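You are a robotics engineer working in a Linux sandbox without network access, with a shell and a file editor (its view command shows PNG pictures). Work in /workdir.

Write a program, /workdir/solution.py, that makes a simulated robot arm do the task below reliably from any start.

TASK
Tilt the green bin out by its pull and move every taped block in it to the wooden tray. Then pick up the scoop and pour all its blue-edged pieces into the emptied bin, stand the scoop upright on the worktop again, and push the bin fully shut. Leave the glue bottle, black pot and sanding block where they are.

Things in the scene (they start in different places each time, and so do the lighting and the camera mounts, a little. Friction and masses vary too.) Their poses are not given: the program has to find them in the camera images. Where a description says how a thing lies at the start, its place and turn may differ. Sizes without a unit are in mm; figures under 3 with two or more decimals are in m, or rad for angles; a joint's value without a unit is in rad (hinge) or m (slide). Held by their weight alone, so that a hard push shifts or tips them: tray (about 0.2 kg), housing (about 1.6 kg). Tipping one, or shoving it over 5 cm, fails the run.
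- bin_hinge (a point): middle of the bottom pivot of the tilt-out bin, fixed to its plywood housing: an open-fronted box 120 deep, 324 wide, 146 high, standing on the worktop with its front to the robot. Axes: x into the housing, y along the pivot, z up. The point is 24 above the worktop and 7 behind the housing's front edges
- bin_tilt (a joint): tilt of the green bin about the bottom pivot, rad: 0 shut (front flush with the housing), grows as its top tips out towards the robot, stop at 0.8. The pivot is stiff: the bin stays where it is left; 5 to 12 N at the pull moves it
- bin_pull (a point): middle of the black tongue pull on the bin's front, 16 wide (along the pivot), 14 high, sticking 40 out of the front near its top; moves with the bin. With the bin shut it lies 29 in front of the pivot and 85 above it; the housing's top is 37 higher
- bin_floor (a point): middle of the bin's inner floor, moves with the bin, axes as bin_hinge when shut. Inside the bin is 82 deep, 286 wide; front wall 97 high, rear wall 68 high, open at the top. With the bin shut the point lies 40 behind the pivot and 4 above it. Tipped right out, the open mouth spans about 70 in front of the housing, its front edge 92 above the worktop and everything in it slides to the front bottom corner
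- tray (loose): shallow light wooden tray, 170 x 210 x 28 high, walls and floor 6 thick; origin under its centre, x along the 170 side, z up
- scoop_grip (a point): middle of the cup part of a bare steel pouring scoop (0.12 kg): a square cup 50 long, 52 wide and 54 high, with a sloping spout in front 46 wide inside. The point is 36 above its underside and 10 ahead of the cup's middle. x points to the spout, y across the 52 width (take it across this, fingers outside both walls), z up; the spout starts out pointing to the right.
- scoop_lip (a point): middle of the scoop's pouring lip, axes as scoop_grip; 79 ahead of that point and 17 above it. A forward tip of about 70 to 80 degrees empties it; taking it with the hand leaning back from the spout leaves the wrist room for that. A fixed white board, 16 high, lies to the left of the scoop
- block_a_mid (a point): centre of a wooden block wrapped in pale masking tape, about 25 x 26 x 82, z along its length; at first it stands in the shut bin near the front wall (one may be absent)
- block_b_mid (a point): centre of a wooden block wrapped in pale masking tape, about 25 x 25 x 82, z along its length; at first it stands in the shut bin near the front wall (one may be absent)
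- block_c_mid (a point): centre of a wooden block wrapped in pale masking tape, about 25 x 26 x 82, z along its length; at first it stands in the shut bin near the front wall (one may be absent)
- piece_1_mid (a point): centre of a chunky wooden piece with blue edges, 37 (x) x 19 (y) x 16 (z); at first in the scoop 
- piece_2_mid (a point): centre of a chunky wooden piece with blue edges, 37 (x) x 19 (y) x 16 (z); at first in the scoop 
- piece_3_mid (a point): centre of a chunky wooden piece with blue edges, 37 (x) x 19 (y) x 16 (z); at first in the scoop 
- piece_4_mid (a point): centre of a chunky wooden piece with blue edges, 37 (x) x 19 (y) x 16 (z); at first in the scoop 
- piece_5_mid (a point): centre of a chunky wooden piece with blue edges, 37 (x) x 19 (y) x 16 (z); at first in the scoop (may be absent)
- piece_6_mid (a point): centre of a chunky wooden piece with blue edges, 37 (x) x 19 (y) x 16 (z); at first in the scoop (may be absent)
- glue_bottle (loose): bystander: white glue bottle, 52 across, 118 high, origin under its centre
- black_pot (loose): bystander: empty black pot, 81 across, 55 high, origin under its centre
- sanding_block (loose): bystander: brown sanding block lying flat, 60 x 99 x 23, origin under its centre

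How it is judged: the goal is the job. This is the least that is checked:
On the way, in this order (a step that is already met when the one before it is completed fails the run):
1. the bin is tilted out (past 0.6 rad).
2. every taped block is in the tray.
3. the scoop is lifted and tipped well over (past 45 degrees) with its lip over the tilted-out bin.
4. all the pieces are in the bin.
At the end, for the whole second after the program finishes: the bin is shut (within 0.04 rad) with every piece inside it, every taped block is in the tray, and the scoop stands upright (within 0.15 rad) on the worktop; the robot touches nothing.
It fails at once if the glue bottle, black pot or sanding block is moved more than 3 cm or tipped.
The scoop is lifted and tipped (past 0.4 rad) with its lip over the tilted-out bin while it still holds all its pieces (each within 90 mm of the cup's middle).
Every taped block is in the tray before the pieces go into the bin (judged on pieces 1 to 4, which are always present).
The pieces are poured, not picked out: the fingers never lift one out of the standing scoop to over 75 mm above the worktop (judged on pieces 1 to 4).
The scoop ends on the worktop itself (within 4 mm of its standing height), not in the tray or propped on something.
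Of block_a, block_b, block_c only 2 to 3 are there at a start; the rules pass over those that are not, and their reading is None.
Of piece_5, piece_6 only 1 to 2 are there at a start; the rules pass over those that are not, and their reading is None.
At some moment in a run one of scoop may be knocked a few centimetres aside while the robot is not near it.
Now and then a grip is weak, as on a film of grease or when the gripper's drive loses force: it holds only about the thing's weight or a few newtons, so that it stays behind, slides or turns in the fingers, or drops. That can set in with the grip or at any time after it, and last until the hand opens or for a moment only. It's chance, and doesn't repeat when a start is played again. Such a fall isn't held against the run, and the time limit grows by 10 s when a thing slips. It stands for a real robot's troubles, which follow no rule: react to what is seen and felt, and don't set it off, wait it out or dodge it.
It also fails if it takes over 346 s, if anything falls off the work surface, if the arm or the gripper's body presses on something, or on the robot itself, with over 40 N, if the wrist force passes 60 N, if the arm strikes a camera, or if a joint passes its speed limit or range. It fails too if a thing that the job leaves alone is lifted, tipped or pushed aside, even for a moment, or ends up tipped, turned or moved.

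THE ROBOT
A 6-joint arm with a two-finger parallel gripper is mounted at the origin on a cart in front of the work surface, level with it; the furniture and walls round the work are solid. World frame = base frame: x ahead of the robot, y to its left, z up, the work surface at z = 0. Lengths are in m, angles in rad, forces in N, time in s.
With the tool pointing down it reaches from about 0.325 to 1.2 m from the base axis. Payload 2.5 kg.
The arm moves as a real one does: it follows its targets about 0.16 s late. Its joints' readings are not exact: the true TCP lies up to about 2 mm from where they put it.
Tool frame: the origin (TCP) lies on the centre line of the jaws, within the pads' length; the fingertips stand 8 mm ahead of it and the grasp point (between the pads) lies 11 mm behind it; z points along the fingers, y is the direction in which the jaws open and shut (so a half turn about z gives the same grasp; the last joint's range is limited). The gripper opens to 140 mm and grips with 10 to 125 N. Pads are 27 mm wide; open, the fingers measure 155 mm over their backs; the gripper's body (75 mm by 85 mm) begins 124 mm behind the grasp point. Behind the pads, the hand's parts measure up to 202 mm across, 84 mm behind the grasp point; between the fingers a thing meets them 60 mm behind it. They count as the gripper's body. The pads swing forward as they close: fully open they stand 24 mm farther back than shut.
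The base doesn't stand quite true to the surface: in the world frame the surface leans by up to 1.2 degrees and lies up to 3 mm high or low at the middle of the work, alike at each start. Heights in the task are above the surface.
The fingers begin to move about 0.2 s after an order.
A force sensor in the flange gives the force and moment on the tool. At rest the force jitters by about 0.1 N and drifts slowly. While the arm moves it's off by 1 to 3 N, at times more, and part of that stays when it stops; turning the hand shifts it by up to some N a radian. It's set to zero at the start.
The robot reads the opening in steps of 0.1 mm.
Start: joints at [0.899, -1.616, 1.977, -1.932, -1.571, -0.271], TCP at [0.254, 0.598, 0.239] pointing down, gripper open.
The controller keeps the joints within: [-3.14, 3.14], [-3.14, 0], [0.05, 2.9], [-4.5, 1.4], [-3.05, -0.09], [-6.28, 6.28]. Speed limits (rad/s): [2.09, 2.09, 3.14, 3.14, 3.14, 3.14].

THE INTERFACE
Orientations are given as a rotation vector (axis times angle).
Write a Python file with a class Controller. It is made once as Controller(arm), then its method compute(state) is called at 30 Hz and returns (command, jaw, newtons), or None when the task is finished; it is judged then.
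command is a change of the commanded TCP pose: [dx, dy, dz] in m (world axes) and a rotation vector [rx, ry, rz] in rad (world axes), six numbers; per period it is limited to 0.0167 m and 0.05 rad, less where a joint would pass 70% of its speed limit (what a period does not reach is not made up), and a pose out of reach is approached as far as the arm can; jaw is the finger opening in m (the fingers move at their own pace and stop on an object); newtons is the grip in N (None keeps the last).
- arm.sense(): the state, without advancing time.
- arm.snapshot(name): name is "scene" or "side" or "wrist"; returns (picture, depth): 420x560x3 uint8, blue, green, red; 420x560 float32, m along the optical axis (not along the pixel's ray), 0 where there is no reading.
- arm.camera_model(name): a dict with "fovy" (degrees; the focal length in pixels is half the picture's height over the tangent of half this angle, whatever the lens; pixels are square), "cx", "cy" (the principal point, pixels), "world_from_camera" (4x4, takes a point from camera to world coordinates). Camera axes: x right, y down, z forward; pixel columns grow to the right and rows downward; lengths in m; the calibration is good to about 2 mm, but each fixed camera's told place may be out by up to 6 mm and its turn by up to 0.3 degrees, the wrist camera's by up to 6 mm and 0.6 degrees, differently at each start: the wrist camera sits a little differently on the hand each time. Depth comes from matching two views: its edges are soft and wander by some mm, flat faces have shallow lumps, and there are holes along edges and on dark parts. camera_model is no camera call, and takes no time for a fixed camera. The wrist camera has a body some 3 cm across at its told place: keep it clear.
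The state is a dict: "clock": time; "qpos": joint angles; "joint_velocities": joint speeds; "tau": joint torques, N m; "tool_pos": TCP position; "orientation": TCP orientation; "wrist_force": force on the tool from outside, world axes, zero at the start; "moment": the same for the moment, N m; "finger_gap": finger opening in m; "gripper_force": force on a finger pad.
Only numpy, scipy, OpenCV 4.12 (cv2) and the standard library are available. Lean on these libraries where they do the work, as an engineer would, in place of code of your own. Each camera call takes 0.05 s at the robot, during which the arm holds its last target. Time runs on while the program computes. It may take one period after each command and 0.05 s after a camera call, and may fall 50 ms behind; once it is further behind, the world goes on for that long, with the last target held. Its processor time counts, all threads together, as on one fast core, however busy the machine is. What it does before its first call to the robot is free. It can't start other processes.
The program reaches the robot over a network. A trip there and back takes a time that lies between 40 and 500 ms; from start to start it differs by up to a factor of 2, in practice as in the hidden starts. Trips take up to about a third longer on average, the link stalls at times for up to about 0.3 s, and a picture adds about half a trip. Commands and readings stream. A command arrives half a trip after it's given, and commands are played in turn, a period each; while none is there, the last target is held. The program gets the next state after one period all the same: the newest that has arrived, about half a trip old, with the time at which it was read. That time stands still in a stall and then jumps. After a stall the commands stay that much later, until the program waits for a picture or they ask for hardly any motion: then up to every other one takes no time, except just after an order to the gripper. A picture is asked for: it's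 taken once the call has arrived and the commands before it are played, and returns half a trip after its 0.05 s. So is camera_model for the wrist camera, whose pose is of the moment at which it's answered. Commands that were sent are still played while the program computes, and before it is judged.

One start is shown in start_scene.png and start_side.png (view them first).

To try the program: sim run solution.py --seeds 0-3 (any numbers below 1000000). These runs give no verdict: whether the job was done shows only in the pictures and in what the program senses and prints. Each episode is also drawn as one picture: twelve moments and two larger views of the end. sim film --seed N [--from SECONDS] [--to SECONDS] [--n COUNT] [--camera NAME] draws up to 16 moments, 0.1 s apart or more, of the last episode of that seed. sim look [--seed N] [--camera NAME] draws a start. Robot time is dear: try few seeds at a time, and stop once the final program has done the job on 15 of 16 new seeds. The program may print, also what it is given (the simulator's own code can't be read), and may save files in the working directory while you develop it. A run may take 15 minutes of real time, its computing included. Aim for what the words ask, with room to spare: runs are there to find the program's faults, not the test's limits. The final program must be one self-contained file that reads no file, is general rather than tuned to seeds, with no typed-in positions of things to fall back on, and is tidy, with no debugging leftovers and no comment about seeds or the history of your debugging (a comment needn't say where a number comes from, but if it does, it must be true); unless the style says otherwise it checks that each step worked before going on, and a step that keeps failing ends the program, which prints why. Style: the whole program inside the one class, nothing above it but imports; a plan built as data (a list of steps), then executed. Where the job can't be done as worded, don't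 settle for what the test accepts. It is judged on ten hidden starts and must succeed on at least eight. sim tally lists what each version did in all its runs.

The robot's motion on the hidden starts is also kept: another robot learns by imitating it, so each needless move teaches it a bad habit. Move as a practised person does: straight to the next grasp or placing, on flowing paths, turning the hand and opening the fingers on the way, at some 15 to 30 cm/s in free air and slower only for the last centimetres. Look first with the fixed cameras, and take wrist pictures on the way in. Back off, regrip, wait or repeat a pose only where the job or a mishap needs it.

View /workdir/start_scene.png

View /workdir/start_side.png

```bash
cd /workdir; ls -la; sim --help; nproc; python3 -c "import matplotlib; print(matplotlib.__version__)"; python3 -V
```

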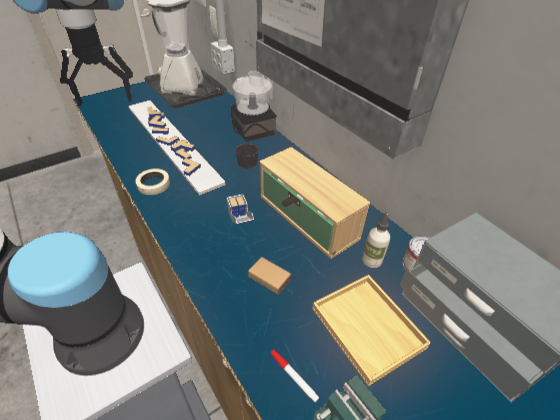

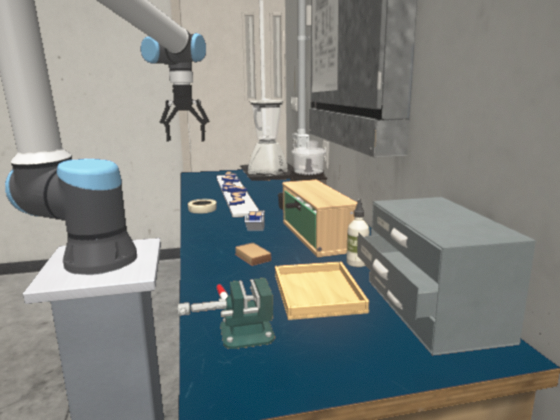

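```text
total 604
drwxr-xr-x  3 agent agent   4096 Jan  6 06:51 .
drwxr-xr-x 23 root  root    4096 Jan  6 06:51 ..
drwxr-xr-x  2 agent agent   4096 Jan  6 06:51 pics
-rw-r--r--  1 agent agent 305109 Jan  1  1970 start_scene.png
-rw-r--r--  1 agent agent 297305 Jan  1  1970 start_side.png
usage: sim [-h] {run,look,film,tally} ...

positional arguments:
  {run,look,film,tally}

options:
  -h, --help            show this help message and exit
4
Python 3.13.15
Traceback (most recent call last):
  File "<string>", line 1, in <module>
    import matplotlib; print(matplotlib.__version__)
    ^^^^^^^^^^^^^^^^^
ModuleNotFoundError: No module named 'matplotlib'
```

```bash
cd /workdir; for c in run look film tally; do sim $c --help; done; ls pics; python3 -c "import cv2,scipy,numpy;print(cv2.__version__,scipy.__version__,numpy.__version__)"; pip list 2>/dev/null
```

```text
usage: sim run [-h] [--seeds SEEDS] [--film] program

positional arguments:
  program

options:
  -h, --help     show this help message and exit
  --seeds SEEDS
  --film
usage: sim look [-h] [--seed SEED] [--camera CAMERA]

options:
  -h, --help       show this help message and exit
  --seed SEED
  --camera CAMERA
usage: sim film [-h] [--seed SEED] [--from START] [--to STOP] [--n N]
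                [--camera CAMERA]

options:
  -h, --help       show this help message and exit
  --seed SEED
  --from START
  --to STOP
  --n N
  --camera CAMERA
usage: sim tally [-h] [program]

positional arguments:
  program

options:
  -h, --help  show this help message and exit
4.12.0 1.16.1 2.3.5
```

```bash
cd /workdir; mkdir -p dev data; cat > dev/grab.py <<'E'
import numpy as np, pickle, os, time
class Controller:
    def __init__(s, arm):
        s.arm=arm
    def compute(s, st):
        d={'state':st}
        for n in ('scene','side','wrist'):
            d[n]=(s.arm.snapshot(n), s.arm.camera_model(n))
            print(n, s.arm.sense()['clock'], d[n][1])
        print(st)
        k=len([f for f in os.listdir('data') if f.startswith('start')])
        pickle.dump(d,open(f'data/start{k}.pkl','wb'))
        return None
E
time sim run dev/grab.py --seeds 0-7; ls data pics
```

```text
seed 0: ran (2.61 s)
  peaks (forces smoothed over 0.04 s; joint_speed as a share of its limit): {'wrist_N': 0.05, 'joint_speed': 0.0}
  printed:
    scene 0.2583 {'fovy': 59.46134094103637, 'cx': 270.4087203526823, 'cy': 212.20432808289928, 'world_from_camera': array([[ 0.83177356, -0.39954219,  0.38538134,  0.09714137],
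           [-0.55372857, -0.54813445,  0.62684391, -0.58378693],
           [-0.0392098 , -0.73478886, -0.67716167,  0.77498051],
           [ 0.        ,  0.        ,  0.        ,  1.        ]])}
    side 0.625 {'fovy': 51.90469136096492, 'cx': 278.7546276333301, 'cy': 206.28872842558522, 'world_from_camera': array([[ 0.97326853, -0.08911757,  0.21167528,  0.2207268 ],
           [-0.22757181, -0.24990197,  0.94114828, -1.17751634],
           [-0.03097477, -0.96416133, -0.26350237,  0.43692585],
           [ 0.        ,  0.        ,  0.        ,  1.        ]])}
    wrist 1.2083 {'fovy': 55.17659287892329, 'cx': 278.7519075359541, 'cy': 203.012264259819, 'world_from_camera': array([[ 9.20545269e-01, -3.81319280e-01, -8.48057475e-02,
             2.68445262e-01],
           [-3.90635669e-01, -8.98826620e-01, -1.98782497e-01,
             6.70299164e-01],
           [-4.26064730e-04,  2.16116437e-01, -9.76367505e-01,
             4.54090734e-01],
           [ 0.00000000e+00,  0.00000000e+00,  0.00000000e+00,
             1.00000000e+00]])}
    {'clock': 0.0, 'qpos': array([ 0.89897802, -1.61631215,  1.97744217, -1.9318916 , -1.57079996,
           -0.27105776]), 'joint_velocities': array([ 4.33410426e-04, -3.34967024e-04, -9.43245765e-04, -2.19505909e-04,
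           -9.07758604e-04, -6.73797324e-05]), 'tau': array([-1.62579043e-01, -4.08756656e+01, -4.44244740e+01, -4.28327389e+00,
           -4.64880843e-02,  2.02876868e-02]), 'tool_pos': array([0.25360684, 0.59847119, 0.23919263]), 'orientation': array([ 2.61914090e+00,  1.73482455e+00, -5.01444550e-05]), 'wrist_force': array([0., 0., 0.]), 'moment': array([-6.62846214e-05, -9.32645800e-04,  5.64167144e-04]), 'gripper_force': 0.0, 'finger_gap': 0.14}
seed 1: ran (2.87 s)
  peaks (forces smoothed over 0.04 s; joint_speed as a share of its limit): {'wrist_N': 0.05, 'joint_speed': 0.0}
  printed:
    scene 0.3 {'fovy': 59.46134094103637, 'cx': 270.4087203526823, 'cy': 212.20432808289928, 'world_from_camera': array([[ 0.83289225, -0.38256116,  0.39992181,  0.11332494],
           [-0.55318022, -0.55353849,  0.62256468, -0.56545685],
           [-0.01679695, -0.73975814, -0.67266318,  0.77793537],
           [ 0.        ,  0.        ,  0.        ,  1.        ]])}
    side 0.75 {'fovy': 51.90469136096492, 'cx': 278.7546276333301, 'cy': 206.28872842558522, 'world_from_camera': array([[ 0.97655805, -0.08124374,  0.19933346,  0.23841206],
           [-0.21441372, -0.28539065,  0.93411934, -1.1729767 ],
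           [-0.01900344, -0.95496159, -0.29612031,  0.46014299],
           [ 0.        ,  0.        ,  0.        ,  1.        ]])}
    wrist 1.4417 {'fovy': 55.17659287892329, 'cx': 278.7519075359541, 'cy': 203.012264259819, 'world_from_camera': array([[ 9.20545334e-01, -3.81319166e-01, -8.48055565e-02,
             2.68440037e-01],
           [-3.90635517e-01, -8.98826692e-01, -1.98782470e-01,
             6.70302012e-01],
           [-4.25932239e-04,  2.16116337e-01, -9.76367527e-01,
             4.54091322e-01],
           [ 0.00000000e+00,  0.00000000e+00,  0.00000000e+00,
             1.00000000e+00]])}
    {'clock': 0.0, 'qpos': array([ 0.89900482, -1.61628759,  1.9774048 , -1.93191828, -1.57079239,
           -0.27098687]), 'joint_velocities': array([-0.00026495,  0.00015733, -0.0007943 ,  0.00015877,  0.00103557,
            0.00081379]), 'tau': array([-1.51697464e-01, -4.09414665e+01, -4.43996385e+01, -4.27582187e+00,
            8.96202069e-03,  4.69445794e-02]), 'tool_pos': array([0.25360834, 0.59850434, 0.2392049 ]), 'orientation': array([-2.61918662e+00, -1.73477176e+00, -5.18281851e-06]), 'wrist_force': array([0., 0., 0.]), 'moment': array([0.0108099 , 0.00720618, 0.00407329]), 'gripper_force': 0.0, 'finger_gap': 0.14}
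seed 2: ran (2.32 s)
  peaks (forces smoothed over 0.04 s; joint_speed as a share of its limit): {'wrist_N': 0.05, 'joint_speed': 0.0}
  printed:
    scene 0.2083 {'fovy': 59.46134094103637, 'cx': 270.4087203526823, 'cy': 212.20432808289928, 'world_from_camera': array([[ 0.83856824, -0.37779266,  0.39252517,  0.09251455],
           [-0.54467991, -0.56647602,  0.61840821, -0.58425434],
           [-0.01127399, -0.73237806, -0.68080487,  0.78358581],
           [ 0.        ,  0.        ,  0.        ,  1.        ]])}
    side 0.4833 {'fovy': 51.90469136096492, 'cx': 278.7546276333301, 'cy': 206.28872842558522, 'world_from_camera': array([[ 0.97590542, -0.08070677,  0.20271907,  0.24346907],
           [-0.2167212 , -0.25077204,  0.94347512, -1.17793251],
           [-0.02530856, -0.96467601, -0.26222066,  0.45511014],
           [ 0.        ,  0.        ,  0.        ,  1.        ]])}
    wrist 0.9417 {'fovy': 55.17659287892329, 'cx': 278.7519075359541, 'cy': 203.012264259819, 'world_from_camera': array([[ 9.20545435e-01, -3.81318888e-01, -8.48057106e-02,
             2.68434077e-01],
           [-3.90635279e-01, -8.98826759e-01, -1.98782636e-01,
             6.70300580e-01],
           [-4.26068435e-04,  2.16116550e-01, -9.76367480e-01,
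             4.54092673e-01],
           [ 0.00000000e+00,  0.00000000e+00,  0.00000000e+00,
             1.00000000e+00]])}
    {'clock': 0.0, 'qpos': array([ 0.89904089, -1.61628668,  1.97742204, -1.9318941 , -1.57082155,
           -0.27096537]), 'joint_velocities': array([-0.00039089, -0.00047319,  0.00071029,  0.00056517,  0.00054623,
           -0.00080996]), 'tau': array([-1.62398778e-01, -4.09856986e+01, -4.44264350e+01, -4.28427423e+00,
           -4.19348868e-02, -3.59300043e-02]), 'tool_pos': array([0.25358358, 0.59849299, 0.23919015]), 'orientation': array([ 2.61914866e+00,  1.73477407e+00, -4.39118243e-05]), 'wrist_force': array([0., 0., 0.]), 'moment': array([-0.00016594,  0.00157044,  0.00118426]), 'gripper_force': 0.0, 'finger_gap': 0.14}
seed 3: ran (2.59 s)
  peaks (forces smoothed over 0.04 s; joint_speed as a share of its limit): {'wrist_N': 0.05, 'joint_speed': 0.0}
  printed:
    scene 0.25 {'fovy': 59.46134094103637, 'cx': 270.4087203526823, 'cy': 212.20432808289928, 'world_from_camera': array([[ 0.85723242, -0.34244798,  0.38455423,  0.10208686],
           [-0.51488811, -0.57953612,  0.63168673, -0.57266303],
           [ 0.00654322, -0.73950475, -0.67311954,  0.78803394],
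           [ 0.        ,  0.        ,  0.        ,  1.        ]])}
    side 0.6167 {'fovy': 51.90469136096492, 'cx': 278.7546276333301, 'cy': 206.28872842558522, 'world_from_camera': array([[ 0.97530038, -0.04358275,  0.21654034,  0.22040715],
           [-0.22000084, -0.27918469,  0.93469543, -1.18032545],
           [ 0.01971815, -0.95924786, -0.28187717,  0.45186169],
           [ 0.        ,  0.        ,  0.        ,  1.        ]])}
    wrist 1.1917 {'fovy': 55.17659287892329, 'cx': 278.7519075359541, 'cy': 203.012264259819, 'world_from_camera': array([[ 9.20545340e-01, -3.81319151e-01, -8.48055532e-02,
             2.68442697e-01],
           [-3.90635502e-01, -8.98826671e-01, -1.98782594e-01,
             6.70300803e-01],
           [-4.25883059e-04,  2.16116451e-01, -9.76367502e-01,
             4.54090890e-01],
           [ 0.00000000e+00,  0.00000000e+00,  0.00000000e+00,
             1.00000000e+00]])}
    {'clock': 0.0, 'qpos': array([ 0.8990149 , -1.6162915 ,  1.97739527, -1.93189715, -1.57075632,
           -0.27100099]), 'joint_velocities': array([-0.0005572 ,  0.00048389,  0.0001786 ,  0.0007662 , -0.0002652 ,
           -0.0005728 ]), 'tau': array([-2.04397245e-01, -4.10600128e+01, -4.44377397e+01, -4.22797791e+00,
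           -1.82557774e-02, -6.98010945e-03]), 'tool_pos': array([0.25359087, 0.59851293, 0.23921104]), 'orientation': array([-2.61913901e+00, -1.73478582e+00,  2.38151825e-05]), 'wrist_force': array([0., 0., 0.]), 'moment': array([-0.00851003,  0.0013329 ,  0.00648741]), 'gripper_force': 0.0, 'finger_gap': 0.14}
seed 4: ran (2.92 s)
  peaks (forces smoothed over 0.04 s; joint_speed as a share of its limit): {'wrist_N': 0.05, 'joint_speed': 0.0}
  printed:
    scene 0.3167 {'fovy': 59.46134094103637, 'cx': 270.4087203526823, 'cy': 212.20432808289928, 'world_from_camera': array([[ 0.83368958, -0.3923869 ,  0.38857973,  0.10810083],
           [-0.55210983, -0.57735902,  0.60152415, -0.56142104],
           [-0.01168018, -0.7160231 , -0.69797886,  0.79944395],
           [ 0.        ,  0.        ,  0.        ,  1.        ]])}
    side 0.775 {'fovy': 51.90469136096492, 'cx': 278.7546276333301, 'cy': 206.28872842558522, 'world_from_camera': array([[ 0.9745652 , -0.04989546,  0.21847911,  0.22838249],
           [-0.22374252, -0.27199396,  0.93592659, -1.17171783],
           [ 0.01272651, -0.96100454, -0.27623958,  0.46133386],
           [ 0.        ,  0.        ,  0.        ,  1.        ]])}
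    wrist 1.4917 {'fovy': 55.17659287892329, 'cx': 278.7519075359541, 'cy': 203.012264259819, 'world_from_camera': array([[ 9.20545291e-01, -3.81319248e-01, -8.48056477e-02,
             2.68439424e-01],
           [-3.90635617e-01, -8.98826612e-01, -1.98782638e-01,
             6.70303026e-01],
           [-4.25927091e-04,  2.16116528e-01, -9.76367485e-01,
             4.54091143e-01],
           [ 0.00000000e+00,  0.00000000e+00,  0.00000000e+00,
             1.00000000e+00]])}
    {'clock': 0.0, 'qpos': array([ 0.89901114, -1.61628646,  1.97741447, -1.93187566, -1.5707868 ,
           -0.27100282]), 'joint_velocities': array([-0.00018197,  0.00021845, -0.00021917, -0.00024998, -0.00053181,
            0.00017285]), 'tau': array([-1.71149878e-01, -4.10246323e+01, -4.44379645e+01, -4.26437499e+00,
           -8.68109321e-02, -2.72433815e-02]), 'tool_pos': array([0.25359038, 0.59849127, 0.23919275]), 'orientation': array([ 2.61916668e+00,  1.73480050e+00, -7.73370241e-05]), 'wrist_force': array([0., 0., 0.]), 'moment': array([ 0.00150961, -0.00282348,  0.0132125 ]), 'gripper_force': 0.0, 'finger_gap': 0.14}
seed 5: ran (2.93 s)
  peaks (forces smoothed over 0.04 s; joint_speed as a share of its limit): {'wrist_N': 0.05, 'joint_speed': 0.0}
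  printed:
    scene 0.3167 {'fovy': 59.46134094103637, 'cx': 270.4087203526823, 'cy': 212.20432808289928, 'world_from_camera': array([[ 0.82035923, -0.39435937,  0.41411523,  0.10216449],
           [-0.57127901, -0.53286259,  0.62425777, -0.55580845],
           [-0.02551539, -0.74869096, -0.66242797,  0.77799031],
           [ 0.        ,  0.        ,  0.        ,  1.        ]])}
    side 0.7667 {'fovy': 51.90469136096492, 'cx': 278.7546276333301, 'cy': 206.28872842558522, 'world_from_camera': array([[ 0.97979209, -0.07981181,  0.18340538,  0.25030517],
           [-0.1979743 , -0.25619927,  0.94613324, -1.18204632],
           [-0.02852428, -0.96332342, -0.2668227 ,  0.44478579],
           [ 0.        ,  0.        ,  0.        ,  1.        ]])}
    wrist 1.4917 {'fovy': 55.17659287892329, 'cx': 278.7519075359541, 'cy': 203.012264259819, 'world_from_camera': array([[ 9.20545291e-01, -3.81319248e-01, -8.48056477e-02,
             2.68437792e-01],
           [-3.90635617e-01, -8.98826612e-01, -1.98782638e-01,
             6.70298829e-01],
           [-4.25927091e-04,  2.16116528e-01, -9.76367485e-01,
             4.54092206e-01],
           [ 0.00000000e+00,  0.00000000e+00,  0.00000000e+00,
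             1.00000000e+00]])}
    {'clock': 0.0, 'qpos': array([ 0.89901692, -1.61631488,  1.9774075 , -1.93193802, -1.57078171,
           -0.27103649]), 'joint_velocities': array([ 2.02823360e-04,  1.04512123e-03, -4.24264584e-04, -7.00560247e-04,
            2.45553809e-04, -8.32581902e-05]), 'tau': array([-1.66186415e-01, -4.11166006e+01, -4.44882249e+01, -4.24124689e+00,
           -1.00278819e-01,  2.35775286e-02]), 'tool_pos': array([0.25360056, 0.59851278, 0.23922259]), 'orientation': array([-2.61911320e+00, -1.73483942e+00, -6.62251583e-05]), 'wrist_force': array([0., 0., 0.]), 'moment': array([-0.01271558, -0.00447221, -0.00108482]), 'gripper_force': 0.0, 'finger_gap': 0.14}
seed 6: ran (2.43 s)
  peaks (forces smoothed over 0.04 s; joint_speed as a share of its limit): {'wrist_N': 0.05, 'joint_speed': 0.0}
  printed:
    scene 0.225 {'fovy': 59.46134094103637, 'cx': 270.4087203526823, 'cy': 212.20432808289928, 'world_from_camera': array([[ 0.82988156, -0.39763663,  0.39138435,  0.11485027],
           [-0.5572031 , -0.55463404,  0.61798526, -0.55577814],
           [-0.02865849, -0.73093515, -0.68184492,  0.80149745],
           [ 0.        ,  0.        ,  0.        ,  1.        ]])}
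    side 0.5417 {'fovy': 51.90469136096492, 'cx': 278.7546276333301, 'cy': 206.28872842558522, 'world_from_camera': array([[ 0.97604879, -0.06272184,  0.20831403,  0.22347394],
           [-0.21753931, -0.27114671,  0.93763325, -1.18383766],
           [-0.00232642, -0.96049229, -0.27829688,  0.46219354],
           [ 0.        ,  0.        ,  0.        ,  1.        ]])}
    wrist 1.0417 {'fovy': 55.17659287892329, 'cx': 278.7519075359541, 'cy': 203.012264259819, 'world_from_camera': array([[ 9.20545266e-01, -3.81319306e-01, -8.48056572e-02,
             2.68441188e-01],
           [-3.90635676e-01, -8.98826622e-01, -1.98782475e-01,
             6.70302114e-01],
           [-4.25986865e-04,  2.16116382e-01, -9.76367517e-01,
             4.54091042e-01],
           [ 0.00000000e+00,  0.00000000e+00,  0.00000000e+00,
             1.00000000e+00]])}
    {'clock': 0.0, 'qpos': array([ 0.89897561, -1.61631928,  1.97740653, -1.93190865, -1.57083045,
           -0.27096999]), 'joint_velocities': array([-0.00061754,  0.00085   ,  0.00014248, -0.00032972, -0.00038923,
            0.00024819]), 'tau': array([-1.86753482e-01, -4.10299286e+01, -4.44297550e+01, -4.21735060e+00,
            6.08862635e-03,  2.26541118e-02]), 'tool_pos': array([0.25363246, 0.59848373, 0.23922246]), 'orientation': array([2.61921034e+00, 1.73470064e+00, 5.40153076e-05]), 'wrist_force': array([0., 0., 0.]), 'moment': array([ 0.00157275, -0.00850947,  0.00586759]), 'gripper_force': 0.0, 'finger_gap': 0.14}
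seed 7: ran (3.03 s)
  peaks (forces smoothed over 0.04 s; joint_speed as a share of its limit): {'wrist_N': 0.05, 'joint_speed': 0.0}
  printed:
    scene 0.3333 {'fovy': 59.46134094103637, 'cx': 270.4087203526823, 'cy': 212.20432808289928, 'world_from_camera': array([[ 0.81116624, -0.40100451,  0.42568147,  0.08393771],
           [-0.58420702, -0.5224335 ,  0.62110015, -0.57713933],
           [-0.0266737 , -0.75250157, -0.65805007,  0.77346877],
           [ 0.        ,  0.        ,  0.        ,  1.        ]])}
    side 0.8167 {'fovy': 51.90469136096492, 'cx': 278.7546276333301, 'cy': 206.28872842558522, 'world_from_camera': array([[ 0.97765037, -0.0416286 ,  0.20607477,  0.22208395],
           [-0.20990109, -0.24869067,  0.94556569, -1.19667201],
           [ 0.0118863 , -0.96768797, -0.25187042,  0.43009643],
           [ 0.        ,  0.        ,  0.        ,  1.        ]])}
    wrist 1.5833 {'fovy': 55.17659287892329, 'cx': 278.7519075359541, 'cy': 203.012264259819, 'world_from_camera': array([[ 9.20545299e-01, -3.81319222e-01, -8.48056802e-02,
             2.68436868e-01],
           [-3.90635599e-01, -8.98826636e-01, -1.98782563e-01,
             6.70307505e-01],
           [-4.25991811e-04,  2.16116472e-01, -9.76367497e-01,
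             4.54090883e-01],
           [ 0.00000000e+00,  0.00000000e+00,  0.00000000e+00,
             1.00000000e+00]])}
    {'clock': 0.0, 'qpos': array([ 0.89898543, -1.61628555,  1.97740082, -1.93194831, -1.57078658,
           -0.27102781]), 'joint_velocities': array([-4.74302516e-04,  1.74547665e-05,  1.21443436e-04,  2.91749908e-04,
            7.71696175e-04, -6.51134957e-04]), 'tau': array([ -0.17245284, -40.97335337, -44.47042703,  -4.16949575,
            -0.08038432,  -0.06956799]), 'tool_pos': array([0.25362638, 0.5985108 , 0.23920983]), 'orientation': array([-2.61915509e+00, -1.73479149e+00, -5.01231491e-05]), 'wrist_force': array([0., 0., 0.]), 'moment': array([ 0.01002777, -0.00349526, -0.00925868]), 'gripper_force': 0.0, 'finger_gap': 0.14}
8 run
data:
start0.pkl
start1.pkl
start2.pkl
start3.pkl
start4.pkl
start5.pkl
start6.pkl
start7.pkl

pics:

real	0m27.874s
user	0m0.039s
sys	0m0.001s
```

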